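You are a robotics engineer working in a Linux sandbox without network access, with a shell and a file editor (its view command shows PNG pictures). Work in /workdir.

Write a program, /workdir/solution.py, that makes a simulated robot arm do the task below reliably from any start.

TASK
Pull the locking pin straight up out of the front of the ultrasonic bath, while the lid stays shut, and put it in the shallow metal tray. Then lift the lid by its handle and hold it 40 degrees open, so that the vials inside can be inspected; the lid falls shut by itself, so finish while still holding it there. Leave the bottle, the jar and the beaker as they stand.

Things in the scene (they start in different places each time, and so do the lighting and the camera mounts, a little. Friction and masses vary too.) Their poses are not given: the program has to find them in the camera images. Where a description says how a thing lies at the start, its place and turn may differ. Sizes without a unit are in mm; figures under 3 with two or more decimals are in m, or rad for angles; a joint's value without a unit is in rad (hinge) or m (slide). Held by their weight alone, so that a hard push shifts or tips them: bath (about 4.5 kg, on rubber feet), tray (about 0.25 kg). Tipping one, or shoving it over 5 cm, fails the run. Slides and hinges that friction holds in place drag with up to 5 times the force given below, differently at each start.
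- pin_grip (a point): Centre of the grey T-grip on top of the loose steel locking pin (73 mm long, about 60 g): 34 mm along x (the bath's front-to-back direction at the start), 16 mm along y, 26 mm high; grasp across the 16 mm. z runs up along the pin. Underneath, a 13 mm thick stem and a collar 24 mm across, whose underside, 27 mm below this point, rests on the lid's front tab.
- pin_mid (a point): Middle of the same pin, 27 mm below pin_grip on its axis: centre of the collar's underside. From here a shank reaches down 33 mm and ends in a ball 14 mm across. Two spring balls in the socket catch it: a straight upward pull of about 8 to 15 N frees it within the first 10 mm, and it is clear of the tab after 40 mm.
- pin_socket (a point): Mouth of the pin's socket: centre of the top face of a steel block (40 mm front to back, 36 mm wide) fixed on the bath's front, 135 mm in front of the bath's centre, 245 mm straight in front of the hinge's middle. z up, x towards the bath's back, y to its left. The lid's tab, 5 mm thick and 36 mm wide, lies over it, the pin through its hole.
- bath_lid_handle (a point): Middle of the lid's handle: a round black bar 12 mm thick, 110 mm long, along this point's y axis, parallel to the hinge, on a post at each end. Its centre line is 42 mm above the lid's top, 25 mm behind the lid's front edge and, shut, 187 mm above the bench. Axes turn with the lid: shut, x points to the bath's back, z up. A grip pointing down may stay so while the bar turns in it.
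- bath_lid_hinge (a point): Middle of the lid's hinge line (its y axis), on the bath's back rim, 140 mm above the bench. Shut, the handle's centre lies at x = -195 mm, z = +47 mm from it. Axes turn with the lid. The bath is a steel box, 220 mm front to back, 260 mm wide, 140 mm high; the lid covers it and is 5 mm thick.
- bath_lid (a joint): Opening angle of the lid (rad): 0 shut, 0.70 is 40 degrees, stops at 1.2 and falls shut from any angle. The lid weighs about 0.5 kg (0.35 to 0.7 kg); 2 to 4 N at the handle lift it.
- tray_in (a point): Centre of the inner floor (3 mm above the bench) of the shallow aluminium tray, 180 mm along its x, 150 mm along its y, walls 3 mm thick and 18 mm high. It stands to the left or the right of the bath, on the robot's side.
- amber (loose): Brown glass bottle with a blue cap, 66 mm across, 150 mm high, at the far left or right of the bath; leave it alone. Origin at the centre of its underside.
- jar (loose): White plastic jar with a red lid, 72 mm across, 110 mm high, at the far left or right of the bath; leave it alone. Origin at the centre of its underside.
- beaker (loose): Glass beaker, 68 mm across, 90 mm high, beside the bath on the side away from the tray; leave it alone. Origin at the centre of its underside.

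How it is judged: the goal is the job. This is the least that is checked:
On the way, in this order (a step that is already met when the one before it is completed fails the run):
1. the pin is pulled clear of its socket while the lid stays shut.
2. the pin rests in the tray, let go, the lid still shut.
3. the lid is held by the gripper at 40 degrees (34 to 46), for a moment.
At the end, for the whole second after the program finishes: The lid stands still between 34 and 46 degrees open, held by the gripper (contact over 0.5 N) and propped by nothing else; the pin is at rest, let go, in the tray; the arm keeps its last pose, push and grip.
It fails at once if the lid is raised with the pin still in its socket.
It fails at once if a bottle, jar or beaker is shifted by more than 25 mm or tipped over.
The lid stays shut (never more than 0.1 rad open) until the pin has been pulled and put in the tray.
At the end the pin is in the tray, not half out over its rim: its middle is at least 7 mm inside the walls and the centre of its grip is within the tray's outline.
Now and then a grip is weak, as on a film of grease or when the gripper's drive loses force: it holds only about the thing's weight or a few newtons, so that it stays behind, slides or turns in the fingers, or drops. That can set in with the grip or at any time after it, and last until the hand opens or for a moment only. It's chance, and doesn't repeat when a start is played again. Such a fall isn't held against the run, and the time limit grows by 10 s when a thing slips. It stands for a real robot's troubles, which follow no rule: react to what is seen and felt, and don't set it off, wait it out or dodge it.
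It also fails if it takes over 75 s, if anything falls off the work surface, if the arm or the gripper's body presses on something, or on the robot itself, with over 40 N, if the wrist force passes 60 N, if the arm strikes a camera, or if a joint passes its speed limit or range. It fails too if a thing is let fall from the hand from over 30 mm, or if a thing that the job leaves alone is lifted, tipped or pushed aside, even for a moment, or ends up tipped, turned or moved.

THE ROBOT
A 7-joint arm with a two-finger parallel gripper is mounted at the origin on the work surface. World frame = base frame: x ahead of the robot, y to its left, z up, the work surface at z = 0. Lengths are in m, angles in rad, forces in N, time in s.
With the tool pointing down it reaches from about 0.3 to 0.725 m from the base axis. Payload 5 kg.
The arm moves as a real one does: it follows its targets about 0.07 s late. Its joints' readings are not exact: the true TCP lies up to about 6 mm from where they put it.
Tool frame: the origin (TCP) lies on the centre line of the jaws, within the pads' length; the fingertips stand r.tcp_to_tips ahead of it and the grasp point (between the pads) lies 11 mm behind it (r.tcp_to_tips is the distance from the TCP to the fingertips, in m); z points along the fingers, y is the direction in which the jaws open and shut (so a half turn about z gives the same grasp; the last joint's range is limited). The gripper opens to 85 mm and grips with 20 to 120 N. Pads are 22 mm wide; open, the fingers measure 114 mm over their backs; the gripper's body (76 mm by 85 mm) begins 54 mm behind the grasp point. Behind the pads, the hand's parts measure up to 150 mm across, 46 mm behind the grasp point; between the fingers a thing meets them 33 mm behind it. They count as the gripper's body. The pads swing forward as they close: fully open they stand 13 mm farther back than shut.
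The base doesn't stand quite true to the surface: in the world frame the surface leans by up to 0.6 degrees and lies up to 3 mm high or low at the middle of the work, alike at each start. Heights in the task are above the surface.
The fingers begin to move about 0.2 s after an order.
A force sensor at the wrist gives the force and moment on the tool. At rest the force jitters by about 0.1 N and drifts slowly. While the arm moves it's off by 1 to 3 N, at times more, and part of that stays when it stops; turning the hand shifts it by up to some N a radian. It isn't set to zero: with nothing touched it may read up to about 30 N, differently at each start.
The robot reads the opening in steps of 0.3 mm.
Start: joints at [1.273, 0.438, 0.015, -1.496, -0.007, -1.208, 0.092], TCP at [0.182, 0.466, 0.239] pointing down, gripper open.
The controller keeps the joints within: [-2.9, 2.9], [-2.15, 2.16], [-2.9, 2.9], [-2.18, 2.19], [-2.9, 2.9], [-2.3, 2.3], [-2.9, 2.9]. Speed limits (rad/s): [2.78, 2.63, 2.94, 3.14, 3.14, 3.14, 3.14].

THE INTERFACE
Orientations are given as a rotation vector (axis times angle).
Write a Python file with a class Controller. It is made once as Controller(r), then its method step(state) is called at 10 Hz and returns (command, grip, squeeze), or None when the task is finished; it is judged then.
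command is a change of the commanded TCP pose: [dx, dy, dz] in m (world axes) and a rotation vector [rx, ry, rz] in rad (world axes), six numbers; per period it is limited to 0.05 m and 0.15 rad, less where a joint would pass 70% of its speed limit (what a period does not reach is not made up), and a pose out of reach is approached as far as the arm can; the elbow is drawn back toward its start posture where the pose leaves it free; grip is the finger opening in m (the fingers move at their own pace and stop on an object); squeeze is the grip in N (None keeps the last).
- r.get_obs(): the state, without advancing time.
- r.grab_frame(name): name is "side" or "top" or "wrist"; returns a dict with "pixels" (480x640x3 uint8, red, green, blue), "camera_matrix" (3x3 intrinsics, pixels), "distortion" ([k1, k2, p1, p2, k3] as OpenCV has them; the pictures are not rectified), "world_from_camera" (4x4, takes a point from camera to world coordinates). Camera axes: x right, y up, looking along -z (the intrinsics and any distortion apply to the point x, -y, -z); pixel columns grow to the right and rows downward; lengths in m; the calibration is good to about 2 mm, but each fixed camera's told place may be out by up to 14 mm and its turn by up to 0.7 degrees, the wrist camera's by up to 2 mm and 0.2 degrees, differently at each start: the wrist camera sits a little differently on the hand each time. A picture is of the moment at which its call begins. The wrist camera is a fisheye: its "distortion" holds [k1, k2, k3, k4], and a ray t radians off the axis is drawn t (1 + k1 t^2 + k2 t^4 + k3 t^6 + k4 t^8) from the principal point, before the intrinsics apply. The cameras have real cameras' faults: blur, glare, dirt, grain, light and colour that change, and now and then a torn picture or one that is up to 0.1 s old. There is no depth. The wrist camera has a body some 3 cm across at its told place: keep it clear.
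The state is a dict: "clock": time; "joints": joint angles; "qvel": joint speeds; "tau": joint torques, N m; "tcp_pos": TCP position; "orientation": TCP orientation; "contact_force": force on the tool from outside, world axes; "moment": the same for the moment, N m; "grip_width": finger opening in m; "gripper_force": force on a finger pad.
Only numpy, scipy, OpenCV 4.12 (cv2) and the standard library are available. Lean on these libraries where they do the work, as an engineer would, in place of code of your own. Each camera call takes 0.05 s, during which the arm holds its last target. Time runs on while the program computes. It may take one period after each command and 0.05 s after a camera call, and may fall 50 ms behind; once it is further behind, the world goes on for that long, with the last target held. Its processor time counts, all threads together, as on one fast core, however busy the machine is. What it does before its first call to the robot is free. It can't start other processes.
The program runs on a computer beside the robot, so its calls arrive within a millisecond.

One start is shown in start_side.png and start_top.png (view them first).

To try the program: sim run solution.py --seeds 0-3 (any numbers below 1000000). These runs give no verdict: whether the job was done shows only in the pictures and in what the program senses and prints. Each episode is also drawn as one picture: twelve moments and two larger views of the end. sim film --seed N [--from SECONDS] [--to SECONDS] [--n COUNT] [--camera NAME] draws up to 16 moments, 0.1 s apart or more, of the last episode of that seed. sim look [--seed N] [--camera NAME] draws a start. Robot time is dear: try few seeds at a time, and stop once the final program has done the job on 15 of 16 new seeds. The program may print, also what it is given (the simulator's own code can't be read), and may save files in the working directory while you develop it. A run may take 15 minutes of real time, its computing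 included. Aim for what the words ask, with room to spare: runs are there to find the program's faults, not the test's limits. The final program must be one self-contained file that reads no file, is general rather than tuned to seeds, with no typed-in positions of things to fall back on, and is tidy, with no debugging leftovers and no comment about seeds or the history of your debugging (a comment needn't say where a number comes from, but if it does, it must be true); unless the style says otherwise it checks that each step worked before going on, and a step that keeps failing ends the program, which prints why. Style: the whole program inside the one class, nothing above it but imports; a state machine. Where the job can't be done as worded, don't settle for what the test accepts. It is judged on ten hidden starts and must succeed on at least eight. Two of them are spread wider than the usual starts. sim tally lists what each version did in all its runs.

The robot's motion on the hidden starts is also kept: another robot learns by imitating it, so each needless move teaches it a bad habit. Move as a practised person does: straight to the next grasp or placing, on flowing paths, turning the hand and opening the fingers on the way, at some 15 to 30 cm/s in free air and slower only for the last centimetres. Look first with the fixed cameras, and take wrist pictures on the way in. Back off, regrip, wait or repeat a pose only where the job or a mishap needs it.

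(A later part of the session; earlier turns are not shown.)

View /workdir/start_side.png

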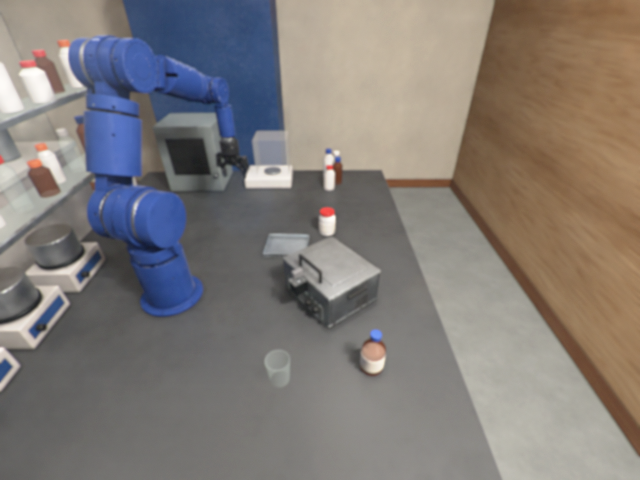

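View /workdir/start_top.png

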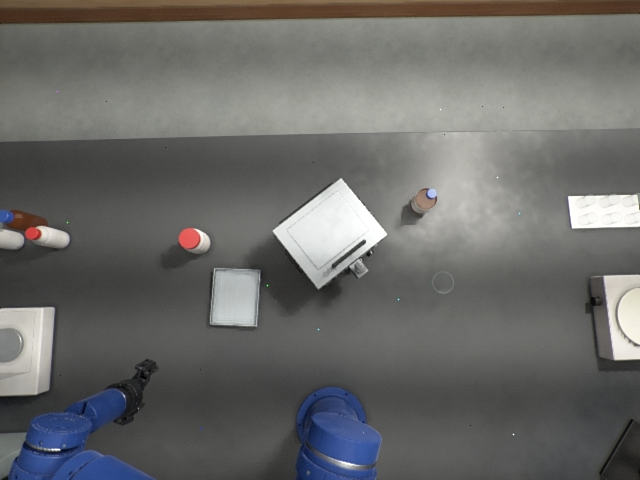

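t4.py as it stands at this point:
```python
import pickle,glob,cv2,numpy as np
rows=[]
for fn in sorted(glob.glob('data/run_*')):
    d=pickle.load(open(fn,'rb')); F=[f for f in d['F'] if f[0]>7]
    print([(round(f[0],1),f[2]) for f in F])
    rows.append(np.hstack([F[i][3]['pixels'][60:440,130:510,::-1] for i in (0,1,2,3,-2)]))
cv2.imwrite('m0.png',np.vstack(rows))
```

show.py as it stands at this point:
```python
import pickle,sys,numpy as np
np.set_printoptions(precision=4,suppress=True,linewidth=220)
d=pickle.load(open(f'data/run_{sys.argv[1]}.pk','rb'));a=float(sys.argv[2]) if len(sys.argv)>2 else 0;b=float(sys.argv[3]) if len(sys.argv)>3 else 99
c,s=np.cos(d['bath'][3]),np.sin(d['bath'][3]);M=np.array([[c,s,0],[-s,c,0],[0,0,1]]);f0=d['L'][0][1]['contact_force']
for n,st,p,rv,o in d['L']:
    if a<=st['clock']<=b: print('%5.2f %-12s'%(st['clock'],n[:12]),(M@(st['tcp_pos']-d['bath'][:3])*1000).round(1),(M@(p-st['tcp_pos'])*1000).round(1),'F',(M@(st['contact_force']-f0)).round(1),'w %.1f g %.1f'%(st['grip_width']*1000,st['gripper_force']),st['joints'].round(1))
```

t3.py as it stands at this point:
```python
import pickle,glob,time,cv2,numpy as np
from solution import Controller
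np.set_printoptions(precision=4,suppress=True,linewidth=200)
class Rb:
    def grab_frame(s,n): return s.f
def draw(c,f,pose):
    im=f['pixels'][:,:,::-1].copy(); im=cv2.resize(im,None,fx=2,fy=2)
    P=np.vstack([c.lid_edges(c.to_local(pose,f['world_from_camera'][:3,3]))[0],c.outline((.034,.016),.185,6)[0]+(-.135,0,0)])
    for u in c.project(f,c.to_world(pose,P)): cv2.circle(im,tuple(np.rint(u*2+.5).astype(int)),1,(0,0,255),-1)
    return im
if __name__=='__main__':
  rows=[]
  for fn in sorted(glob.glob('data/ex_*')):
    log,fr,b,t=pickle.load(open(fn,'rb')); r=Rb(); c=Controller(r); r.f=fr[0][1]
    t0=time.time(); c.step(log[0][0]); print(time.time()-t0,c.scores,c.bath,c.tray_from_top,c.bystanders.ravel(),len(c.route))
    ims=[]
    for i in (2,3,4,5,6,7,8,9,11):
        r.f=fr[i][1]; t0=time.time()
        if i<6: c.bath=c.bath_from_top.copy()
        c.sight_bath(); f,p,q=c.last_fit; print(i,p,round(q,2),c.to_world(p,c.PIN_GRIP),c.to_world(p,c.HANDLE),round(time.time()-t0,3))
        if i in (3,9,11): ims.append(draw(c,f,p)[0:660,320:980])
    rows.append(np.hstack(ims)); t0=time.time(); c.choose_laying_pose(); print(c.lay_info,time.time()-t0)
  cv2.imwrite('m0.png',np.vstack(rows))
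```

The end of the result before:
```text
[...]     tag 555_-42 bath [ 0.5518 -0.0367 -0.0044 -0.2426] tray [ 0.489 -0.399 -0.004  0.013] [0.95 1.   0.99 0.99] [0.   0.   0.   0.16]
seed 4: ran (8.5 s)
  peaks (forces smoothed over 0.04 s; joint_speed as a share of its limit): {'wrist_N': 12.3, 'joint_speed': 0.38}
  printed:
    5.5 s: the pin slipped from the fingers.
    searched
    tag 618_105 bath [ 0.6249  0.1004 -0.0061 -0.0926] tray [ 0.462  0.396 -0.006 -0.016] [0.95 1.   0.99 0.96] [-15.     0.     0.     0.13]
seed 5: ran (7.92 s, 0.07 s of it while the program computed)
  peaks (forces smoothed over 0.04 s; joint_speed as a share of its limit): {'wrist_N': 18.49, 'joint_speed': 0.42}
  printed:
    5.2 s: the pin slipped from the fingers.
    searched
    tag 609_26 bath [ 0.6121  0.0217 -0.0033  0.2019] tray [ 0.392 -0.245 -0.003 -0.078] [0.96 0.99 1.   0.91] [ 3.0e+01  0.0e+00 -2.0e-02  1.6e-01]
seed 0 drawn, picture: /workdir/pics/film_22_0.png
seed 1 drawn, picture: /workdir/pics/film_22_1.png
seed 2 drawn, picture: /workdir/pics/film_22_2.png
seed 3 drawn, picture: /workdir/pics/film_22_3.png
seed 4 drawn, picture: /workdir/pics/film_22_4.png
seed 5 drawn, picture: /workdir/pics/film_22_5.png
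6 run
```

```bash
cd /workdir; cat > t4.py <<'E'
import pickle,glob,cv2,numpy as np
rows=[]
for fn in sorted(glob.glob('data/run_*')):
    d=pickle.load(open(fn,'rb')); F=d['F']
    rows.append(np.hstack([F[-3][3]['pixels'][:,:,::-1],F[-2][3]['pixels'][:,160:480,::-1]]))
cv2.imwrite('m0.png',np.vstack([np.hstack(rows[i:i+2]) for i in (0,2,4)]))
E
python3 t4.py; python3 show.py 555_-42 3 8.6 | cut -c1-115
cat > t6.py <<'E'
import pickle,glob,cv2,numpy as np
from t3 import *
ims=[]
for fn in sorted(glob.glob('data/run_*')):
    d=pickle.load(open(fn,'rb')); r=Rb(); c=Controller(r); print(fn)
    for t,n,cam,f,b in d['F']:
        if cam=='wrist':
            r.f=f; c.bath=d['bath'].copy(); c.bath_sighted=True; c.sight_bath(); f,p,q=c.last_fit
            print(round(t,2),n,c.to_local(d['bath'],f['world_from_camera'][:3,3]),p,round(q,2),c.to_world(p,c.PIN_GRIP))
            if n=='approach': last=draw(c,f,p)[0:660,320:980]
    ims.append(last)
cv2.imwrite('m1.png',np.vstack([np.hstack(ims[i:i+3]) for i in (0,3)]))
E
python3 t6.py
```

View /workdir/m0.png

View /workdir/m1.png

```text
 3.05 approach     [-134.9    0.8  178.6] [-0.5 -0.8 -9.8] F [-0.1 -1.1 -0.3] w 45.1 g 0.0 [ 0.2  0.6 -0.2 -1.5  0.
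 3.15 grip_pin     [-135.     1.   172.8] [-0.4 -0.9 -4. ] F [-0.5 -0.1 -0.5] w 45.1 g 0.0 [ 0.2  0.6 -0.2 -1.5  0.
 3.25 grip_pin     [-135.5    0.7  169.5] [ 0.1 -0.7 -0.7] F [ 0.3 -0.4 -0.5] w 45.1 g 0.0 [ 0.2  0.6 -0.2 -1.5  0.
 3.35 grip_pin     [-135.7    0.3  168.2] [ 0.3 -0.3  0.6] F [ 0.1 -0.6 -0.4] w 31.9 g 0.0 [ 0.1  0.6 -0.2 -1.5  0.
 3.45 grip_pin     [-136.    -0.   166.9] [0.6 0.  1.9] F [-0.6 -1.4  0.1] w 16.6 g 0.1 [ 0.1  0.6 -0.2 -1.5  0.2 -
 3.55 grip_pin     [-136.1   -0.1  166.8] [0.7 0.1 4.4] F [-0.1 -0.7  3.6] w 15.5 g 24.4 [ 0.1  0.6 -0.2 -1.5  0.2 
 3.65 carry_pin    [-135.9   -0.1  167.6] [0.5 0.1 6.6] F [ 0.  -2.7 -2.5] w 15.2 g 48.3 [ 0.1  0.6 -0.2 -1.5  0.2 
 3.75 carry_pin    [-134.3    0.   170.2] [-1.1 -0.   9.5] F [-0.3 -1.8 -0.7] w 15.8 g 5.9 [ 0.1  0.6 -0.2 -1.5  0.
 3.85 carry_pin    [-135.1    0.2  174.6] [-0.3 -0.2 14.5] F [-0.1 -1.3 -0.5] w 16.1 g 0.8 [ 0.1  0.6 -0.1 -1.5  0.
 3.95 carry_pin    [-138.    -0.3  181.3] [ 2.6  0.3 23.1] F [ 0.  -0.5 -0.6] w 16.1 g 1.0 [ 0.1  0.6 -0.1 -1.5  0.
 4.05 carry_pin    [-137.7   -0.2  193.1] [ 2.3  0.2 32.3] F [-0.1 -1.2 -0.2] w 15.8 g 1.6 [ 0.1  0.6 -0.1 -1.5  0.
 4.15 carry_pin    [-137.    -0.   210.6] [ 1.6  0.  12.3] F [ 1.1 -0.3 -1.8] w 3.4 g 0.0 [ 0.1  0.6 -0.1 -1.5  0.1
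 4.25 approach     [-133.4    0.9  226.5] [-2.  -0.9 -3.6] F [ 1.8 -0.6  1.6] w 0.0 g 0.0 [ 0.1  0.5 -0.1 -1.4  0.1
 4.35 approach     [-132.5    1.3  227.6] [-2.5 -1.1 -4. ] F [ 0.  -0.6 -0.4] w 0.0 g 0.0 [ 0.1  0.5 -0.1 -1.4  0.1
 4.45 approach     [-133.8    0.9  226.4] [-1.2 -0.7 -2.7] F [-0.3 -0.6  0.2] w 13.3 g 0.0 [ 0.1  0.5 -0.1 -1.4  0.
 4.55 approach     [-135.     0.6  225.2] [ 0.  -0.4 -1.5] F [-0.1 -0.  -0.1] w 28.2 g 0.0 [ 0.1  0.5 -0.1 -1.5  0.
 4.65 approach     [-135.5    0.4  224.3] [ 0.3 -0.3 -8.9] F [ 0.1 -0.2  0.1] w 43.1 g 0.0 [ 0.1  0.5 -0.1 -1.5  0.
 4.80 approach     [-135.7    0.4  222.3] [  0.6  -0.4 -19.3] F [-0.  -0.3 -0.7] w 45.1 g 0.0 [ 0.1  0.5 -0.1 -1.5 
 4.95 approach     [-135.8    0.   212.5] [  0.8   0.  -21.2] F [-1.5 -0.3  0.3] w 45.1 g 0.0 [ 0.1  0.5 -0.1 -1.5 
 5.05 approach     [-135.2    0.1  200. ] [  0.3  -0.1 -15.9] F [ 0.6 -1.  -0.7] w 45.1 g 0.0 [ 0.1  0.6 -0.1 -1.5 
 5.15 approach     [-136.9   -0.1  187.5] [ 1.9  0.1 -9.8] F [ 0.2 -0.3 -0.5] w 45.1 g 0.0 [ 0.1  0.6 -0.1 -1.5  0.
 5.25 approach     [-136.5   -0.   180. ] [ 1.5  0.  -8.4] F [ 0.8 -1.4 -0.1] w 45.1 g 0.0 [ 0.1  0.6 -0.1 -1.5  0.
 5.35 approach     [-135.4    0.1  174.8] [ 0.4 -0.1 -5.8] F [0.8 0.  0.2] w 45.1 g 0.0 [ 0.1  0.6 -0.1 -1.5  0.1 -
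 5.45 grip_pin     [-135.7   -0.   170.3] [ 0.7  0.  -1.3] F [ 0.4 -0.3  0.1] w 45.1 g 0.0 [ 0.1  0.6 -0.1 -1.5  0.
 5.55 grip_pin     [-135.9   -0.   168.3] [0.9 0.  0.7] F [ 0.4 -0.5 -0.7] w 45.1 g 0.0 [ 0.1  0.6 -0.1 -1.5  0.1 -
 5.65 grip_pin     [-135.6    0.1  168. ] [ 0.6 -0.1  1. ] F [ 0.4 -0.2 -0. ] w 31.9 g 0.0 [ 0.1  0.6 -0.  -1.5  0.
 5.75 grip_pin     [-135.6    0.   167.5] [ 0.6 -0.   1.5] F [ 0.3 -1.3  0.9] w 16.6 g 0.3 [ 0.1  0.6 -0.  -1.5  0.
 5.85 grip_pin     [-135.7   -0.1  167.2] [0.7 0.1 4.2] F [ 0.1  0.5 15.6] w 15.5 g 26.4 [ 0.1  0.6 -0.  -1.5  0.1 
 5.95 carry_pin    [-135.5   -0.1  167.2] [0.5 0.1 7.2] F [-6.  -0.6 21.2] w 15.2 g 49.3 [ 0.1  0.6 -0.  -1.5  0.1 
 6.05 carry_pin    [-135.     0.1  168. ] [-0.  -0.2 11.9] F [-9.1 -3.  -4.1] w 15.2 g 45.5 [ 0.1  0.6 -0.  -1.5  0
 6.15 carry_pin    [-135.6   -0.4  170.4] [ 0.6  0.4 18.9] F [  2.   -1.8 -13.2] w 15.2 g 44.9 [ 0.   0.6 -0.  -1.5
 6.25 carry_pin    [-138.2   -0.8  177.2] [ 3.2  0.7 27.4] F [ 4.1  0.4 -1.5] w 15.2 g 46.6 [ 0.   0.6 -0.  -1.5  0
 6.35 carry_pin    [-137.5   -0.5  191. ] [ 2.5  0.5 34.6] F [-0.7  1.4 -2.1] w 15.2 g 46.4 [ 0.   0.5 -0.  -1.5  0
 6.45 carry_pin    [-136.9   -0.3  209.2] [ 2.3 -0.5 37.3] F [ 0.7 -0.9 -1.6] w 15.2 g 46.4 [ 0.   0.5 -0.  -1.5  0
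 6.55 carry_pin    [-136.    -0.3  230.5] [ 3.8 -6.8 30.1] F [-0.5  0.  -1.5] w 15.2 g 46.4 [ 0.   0.5 -0.  -1.5  0
 6.65 carry_pin    [-133.7   -1.7  250.1] [  6.5 -17.4  18. ] F [ 0.3  2.1 -1.5] w 15.2 g 46.4 [ 0.   0.5 -0.  -1.4
 6.75 carry_pin    [-130.4   -8.8  263.3] [ 10.9 -29.    6.1] F [0.7 1.8 0.6] w 15.8 g 15.6 [ 0.   0.5 -0.  -1.4  0
 6.85 carry_pin    [-125.8  -21.7  269.1] [ 16.  -40.    0.3] F [-0.4  0.4 -1.5] w 15.8 g 9.6 [-0.   0.4 -0.  -1.4 
 6.95 carry_pin    [-117.   -40.2  270.3] [ 17.5 -46.8  -0.9] F [-0.   1.7 -1.7] w 15.8 g 9.5 [-0.   0.4 -0.  -1.4 
 7.05 carry_pin    [-105.4  -65.   270.2] [ 16.3 -47.2  -0.8] F [ 1.6  0.5 -0.6] w 15.8 g 9.5 [-0.1  0.4 -0.  -1.4 
 7.15 carry_pin    [-95.6 -91.7 269.9] [ 16.8 -45.9  -0.5] F [ 2.2  0.5 -3.5] w 15.8 g 9.5 [-0.1  0.4 -0.  -1.4  0.
 7.25 carry_pin    [ -85.1 -117.3  270.1] [ 16.7 -45.4  -0.7] F [ 0.6  0.5 -1.2] w 15.8 g 9.5 [-0.2  0.4 -0.  -1.5 
 7.35 carry_pin    [ -74.5 -143.9  270.6] [ 16.4 -44.1  -1.2] F [-0.6 -0.  -0.2] w 15.8 g 9.5 [-0.2  0.4 -0.1 -1.5 
 7.45 carry_pin    [ -64.2 -169.6  270.7] [ 16.4 -43.7  -1.3] F [ 0.1  0.5 -0.3] w 15.8 g 9.5 [-0.3  0.4 -0.1 -1.5 
 7.55 carry_pin    [ -53.9 -194.7  270.8] [ 16.5 -43.9  -1.5] F [ 1.  -0.5 -2.2] w 15.8 g 9.5 [-0.3  0.4 -0.1 -1.5 
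 7.65 carry_pin    [ -44.5 -220.7  270.9] [ 17.4 -43.   -3.9] F [-0.8 -1.2 -0.5] w 15.8 g 9.5 [-0.4  0.4 -0.1 -1.5 
 7.75 carry_pin    [ -37.2 -248.3  271.5] [ 20.1 -40.  -10.5] F [-0.7 -0.7 -0.3] w 15.8 g 9.5 [-0.5  0.4 -0.1 -1.5 
 7.85 carry_pin    [ -28.7 -274.6  270.1] [ 21.2 -37.  -19.6] F [-0.5 -3.5  0.5] w 15.8 g 9.5 [-0.5  0.4 -0.1 -1.5 
 7.95 carry_pin    [ -18.  -298.6  263.8] [ 18.8 -33.5 -29.1] F [-0.9 -0.1  1.5] w 15.8 g 9.5 [-0.6  0.4 -0.  -1.5 
 8.05 carry_pin    [  -6.6 -321.7  253. ] [ 14.  -26.5 -39.2] F [ 0.9 -1.2  0.9] w 25.9 g 0.0 [-0.7  0.4 -0.  -1.5 
 8.15 carry_pin    [   3.5 -342.5  237.3] [  8.5 -16.8 -47.9] F [ 0.4 -1.5  1.9] w 25.9 g 0.0 [-0.7  0.5  0.  -1.5 
 8.25 carry_pin    [   9.  -357.3  214.3] [  5.7  -8.7 -51.2] F [-1.7 -0.1  0.2] w 12.7 g 0.0 [-0.8  0.5  0.  -1.5 
 8.35 carry_pin    [  12.6 -366.8  188.4] [  2.1   0.8 -22.7] F [ 1.2 -0.6  1.2] w 0.3 g 0.0 [-0.8  0.5  0.1 -1.5  
 8.45 search_pin   [  10.2 -369.2  165.7] [4.5 3.2 7.9] F [-0.8 -1.2 -2.9] w 0.0 g 0.0 [-0.9  0.6  0.1 -1.6  0.4 -0
 8.55 search_pin   [  11.7 -367.8  165.1] [ 3.   1.8 18.6] F [ 1.1 -0.9 -1.5] w 0.0 g 0.0 [-0.9  0.6  0.1 -1.6  0.4
data/run_555_-42.pk
1.9 approach [-0.1198  0.1177  0.3901] [ 0.5538 -0.0362  0.0025 -0.2511] 0.74 [ 0.423  -0.0026  0.1745]
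2.35 approach [-0.0455  0.0196  0.3835] [ 0.553  -0.0372 -0.0013 -0.2511] 0.91 [ 0.4222 -0.0037  0.1707]
2.5 approach [-0.0357  0.0092  0.3665] [ 0.5514 -0.0367 -0.0046 -0.244 ] 0.85 [ 0.4204 -0.0041  0.1674]
4.65 approach [-0.0315  0.0074  0.334 ] [ 0.5522 -0.0369 -0.0044 -0.2439] 0.74 [ 0.4212 -0.0043  0.1676]
4.8 approach [-0.032   0.0074  0.3325] [ 0.5518 -0.0367 -0.0044 -0.2427] 0.7 [ 0.4208 -0.0043  0.1676]
9.65 search_pin [ 0.0816 -0.3891  0.416 ] [ 0.5496 -0.043  -0.0011 -0.2245] 0.94 [ 0.418  -0.013   0.1709]
data/run_609_26.pk
2.07 approach [-0.0937  0.1569  0.3893] [ 0.6114  0.022  -0.0036  0.1958] 0.78 [ 0.4789 -0.0043  0.1684]
2.52 approach [-0.0435  0.0241  0.3749] [ 0.6121  0.0216 -0.0032  0.2017] 0.77 [ 0.4799 -0.0054  0.1688]
6.47 search_pin [-0.17   -0.1896  0.4151] [ 0.6101  0.0214 -0.0067  0.2022] 0.99 [ 0.4779 -0.0057  0.1653]
data/run_613_31.pk
1.8 approach [-0.1319  0.1143  0.3866] [ 0.5997  0.024   0.0003 -0.3031] 0.66 [0.4709 0.0643 0.1723]
2.25 approach [-0.0567  0.0327  0.3852] [ 0.5986  0.0245 -0.0006 -0.2921] 0.71 [0.4693 0.0634 0.1714]
7.0 search_pin [ 0.0972 -0.2703  0.4135] [ 0.5956  0.0257 -0.0062 -0.3014] 0.82 [0.4667 0.0657 0.1658]
data/run_618_105.pk
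1.6 approach [-0.1478  0.1264  0.3918] [ 0.6259  0.1017  0.0007 -0.0914] 0.75 [0.4915 0.1141 0.1727]
2.15 approach [-0.0405  0.0108  0.3714] [ 0.6263  0.1008 -0.0038 -0.0944] 0.93 [0.4919 0.1135 0.1682]
2.3 approach [-0.0309  0.0054  0.3503] [ 0.6249  0.1004 -0.0062 -0.0924] 0.78 [0.4904 0.1129 0.1658]
7.05 search_pin [-0.1548  0.335   0.4204] [ 0.6285  0.0988 -0.0026 -0.0949] 0.95 [0.4941 0.1116 0.1694]
data/run_622_57.pk
2.0 approach [-0.055   0.1627  0.3897] [ 0.6299  0.0358 -0.0041  0.4655] 0.72 [ 0.5093 -0.0248  0.1679]
2.55 approach [-0.0389  0.0105  0.3579] [ 0.6301  0.0362 -0.003   0.4723] 0.84 [ 0.5099 -0.0252  0.169 ]
7.0 search_pin [-0.0481  0.3367  0.4122] [ 0.6333  0.0338 -0.0037  0.4712] 0.81 [ 0.513  -0.0275  0.1683]
data/run_627_-106.pk
2.2 approach [-0.1223  0.12    0.3899] [ 0.6173 -0.11   -0.0036 -0.2543] 0.67 [ 0.4866 -0.076   0.1684]
2.75 approach [-0.0462  0.0193  0.374 ] [ 0.6164 -0.1106 -0.0023 -0.2536] 0.78 [ 0.4857 -0.0767  0.1697]
6.4 search_pin [-0.0264 -0.1355  0.4116] [ 0.6139 -0.111  -0.0039 -0.2589] 0.81 [ 0.4834 -0.0764  0.1681]
```

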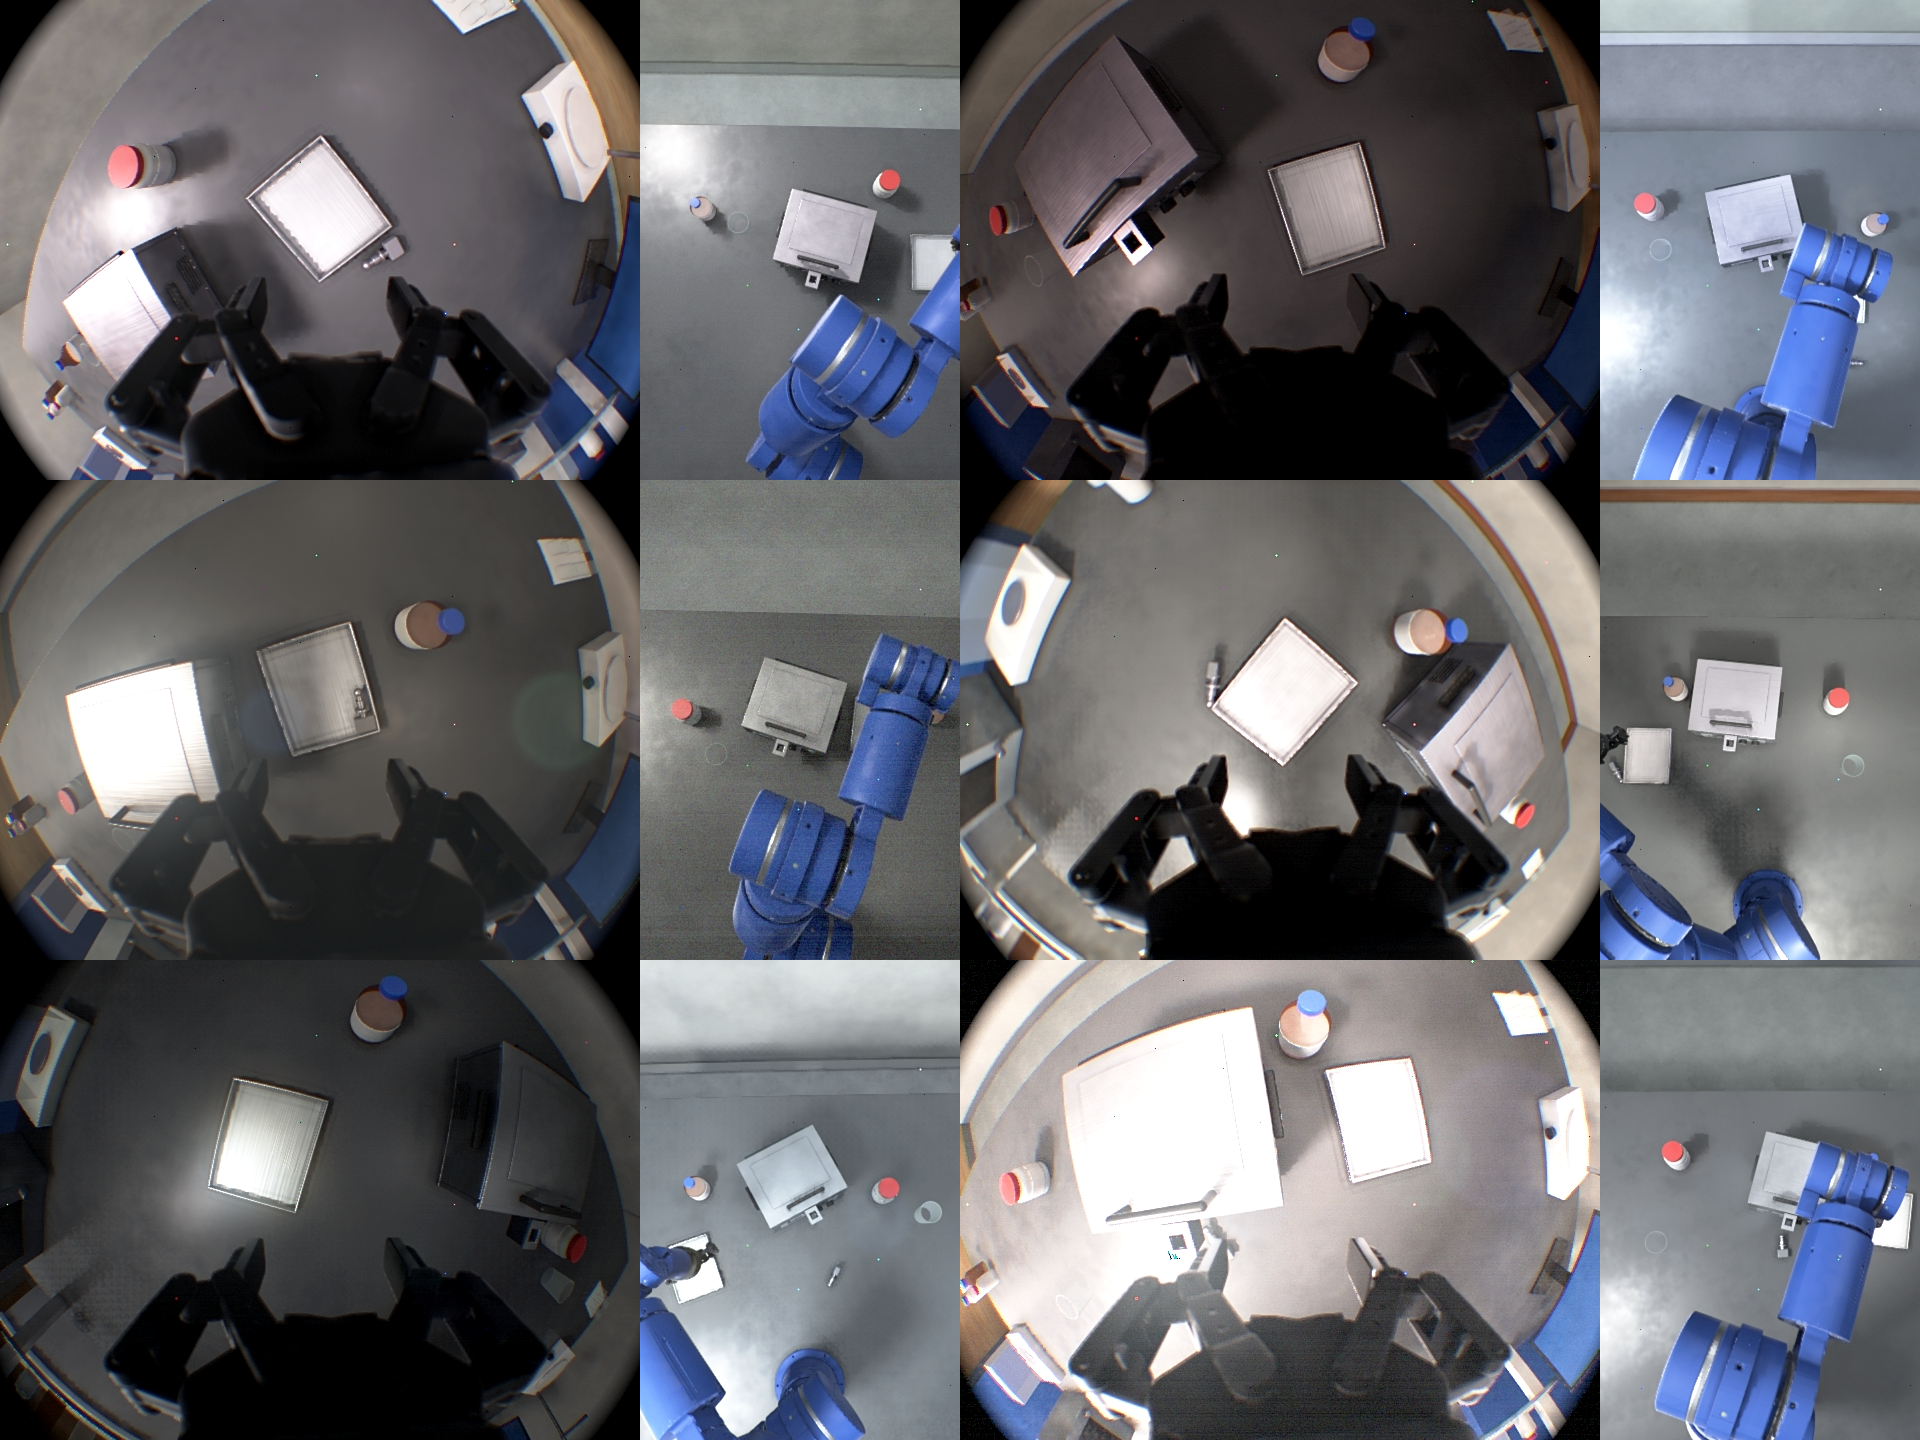

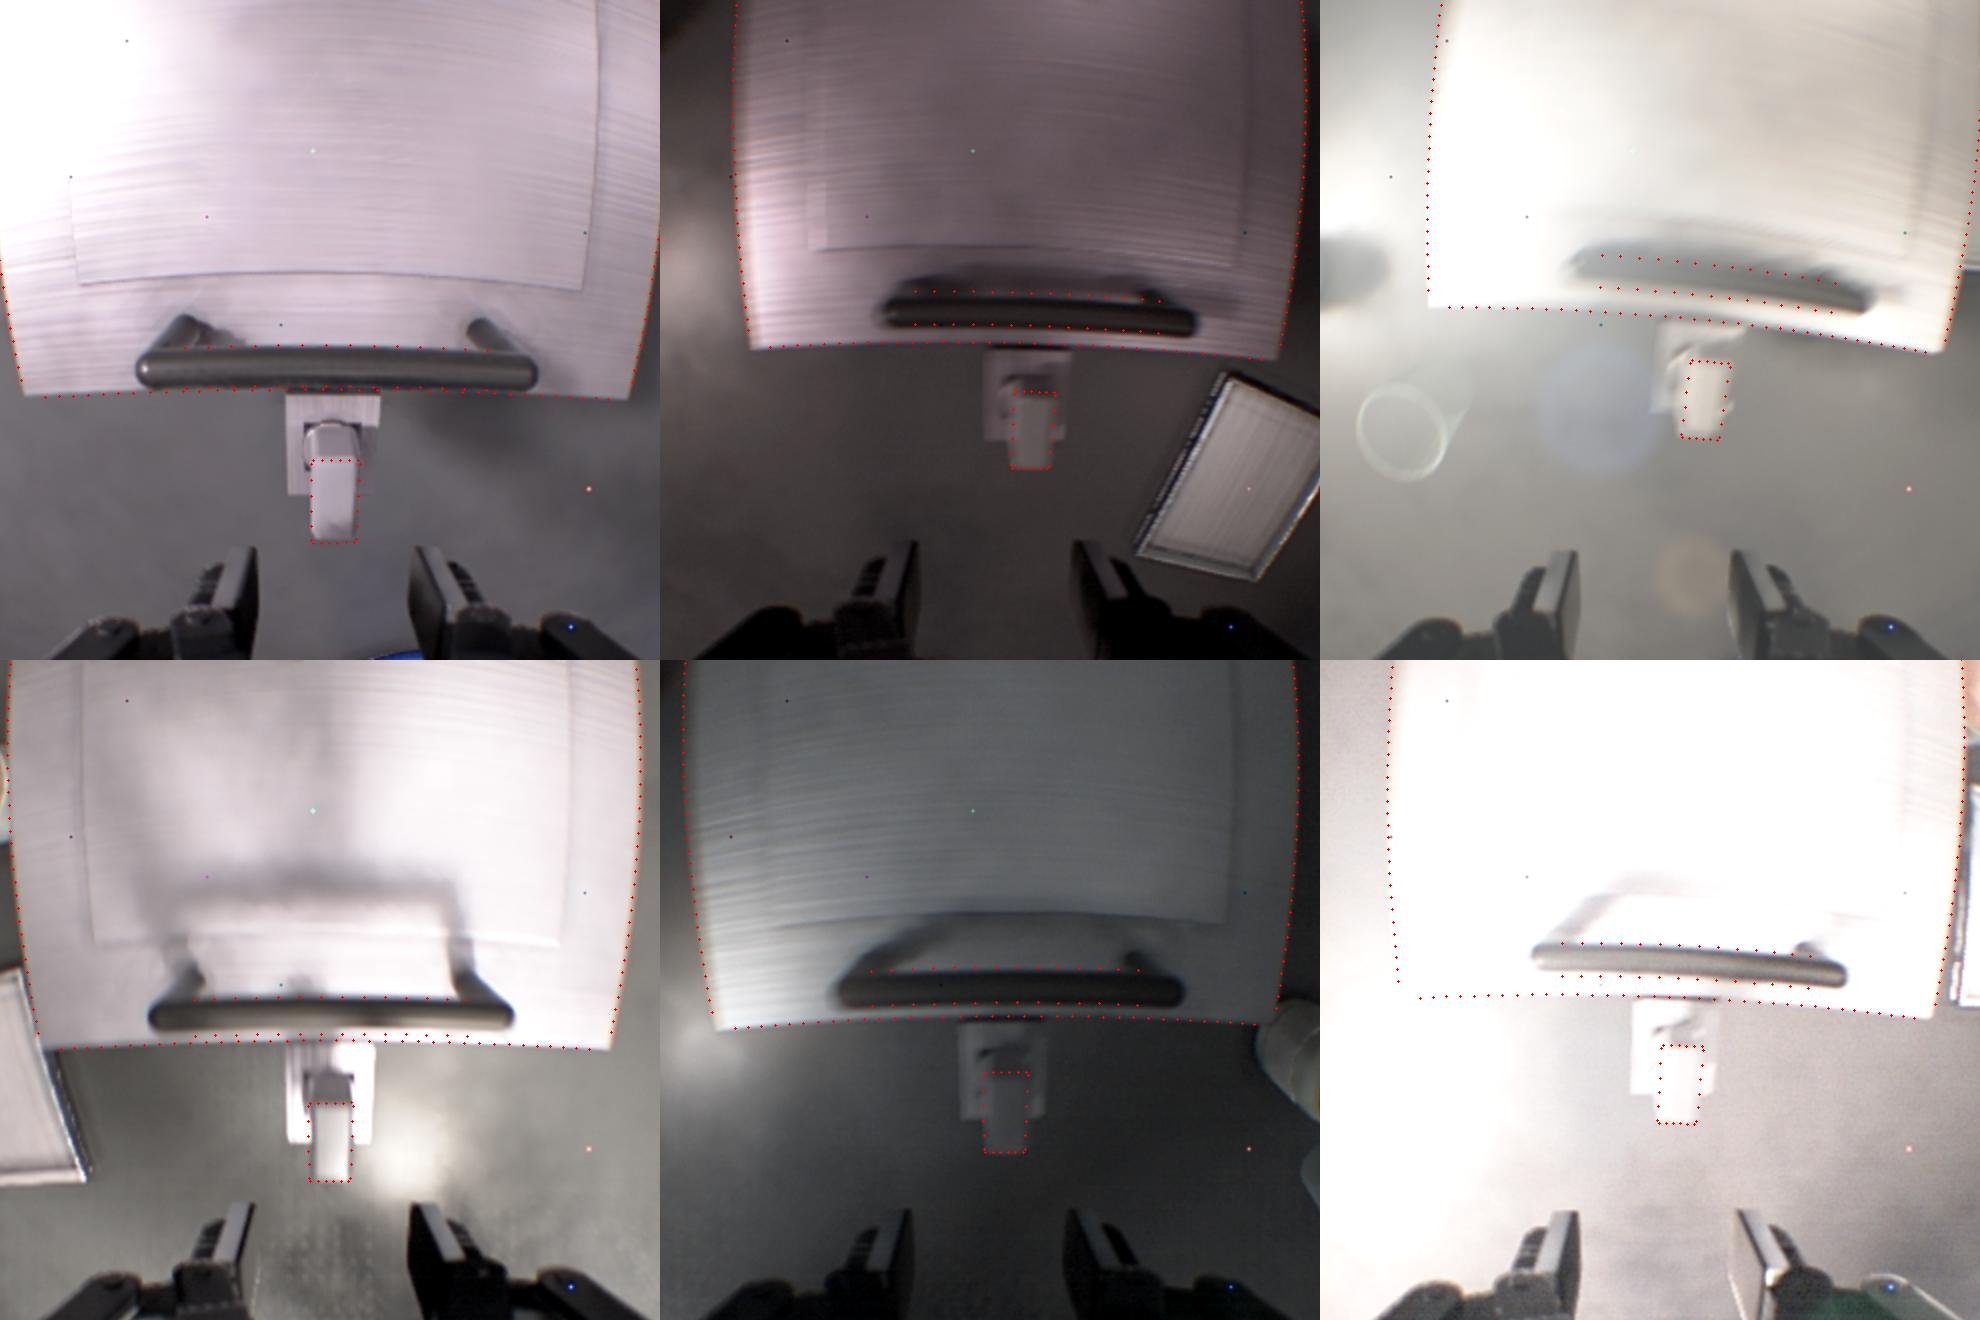

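```bash
cd /workdir; mkdir -p drops; cp data/run_* drops/; python3 show.py 618_105 3.5 5 | cut -c60-115; python3 - <<'E'
import pickle,cv2,numpy as np
o=[]
for t,(u,v) in (('555_-42',(383,254)),('613_31',(361,225)),('618_105',(253,203))):
    f=pickle.load(open(f'drops/run_{t}.pk','rb'))['F'][-3][3]['pixels']
    o.append(cv2.resize(f[v-40:v+40,u-40:u+40,::-1],None,fx=7,fy=7,interpolation=cv2.INTER_CUBIC))
cv2.imwrite('m0.png',np.hstack(o))
E
```

View /workdir/m0.png

```text
F [ 3.  -0.9 -4.5] w 15.2 g 47.0 [ 0.3  0.7 -0.  -1.2  0
F [ 3.7  1.2 -4.9] w 15.2 g 47.3 [ 0.3  0.7 -0.  -1.2  0
F [ 0.3  0.6 -0.3] w 15.2 g 47.3 [ 0.2  0.7  0.  -1.2  0
F [-0.7  0.5 -0. ] w 15.2 g 47.3 [ 0.2  0.7  0.  -1.2  0
F [-0.5  0.2 -1.2] w 15.2 g 47.3 [ 0.2  0.7  0.  -1.1  0
F [-0.2 -0.2 -2.2] w 15.2 g 47.3 [ 0.2  0.6  0.  -1.1  0
F [ 0.  -1.8 -0.5] w 15.2 g 47.3 [ 0.3  0.6  0.  -1.1  0
3] F [ 0.5 -0.8 -2.4] w 15.2 g 47.3 [ 0.3  0.6  0.  -1.1
9] F [ 0.2 -0.1 -2.6] w 15.2 g 47.3 [ 0.3  0.6  0.  -1.2
7] F [-0.  -0.8 -1.1] w 15.2 g 47.3 [ 0.4  0.6  0.  -1.2
F [-0.1  2.4 -3.1] w 15.2 g 47.3 [ 0.5  0.5  0.  -1.3  0
F [ 2.4  0.5 -1.1] w 15.2 g 47.3 [ 0.6  0.5  0.  -1.3 -0
1] F [ 2.4 -0.9  0.8] w 15.2 g 47.3 [ 0.7  0.5 -0.  -1.3
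8] F [1.8 2.3 2.1] w 15.2 g 47.3 [ 0.7  0.5 -0.  -1.4 -0
6] F [-1.6  1.8  0.1] w 15.2 g 47.3 [ 0.8  0.5 -0.1 -1.4
```

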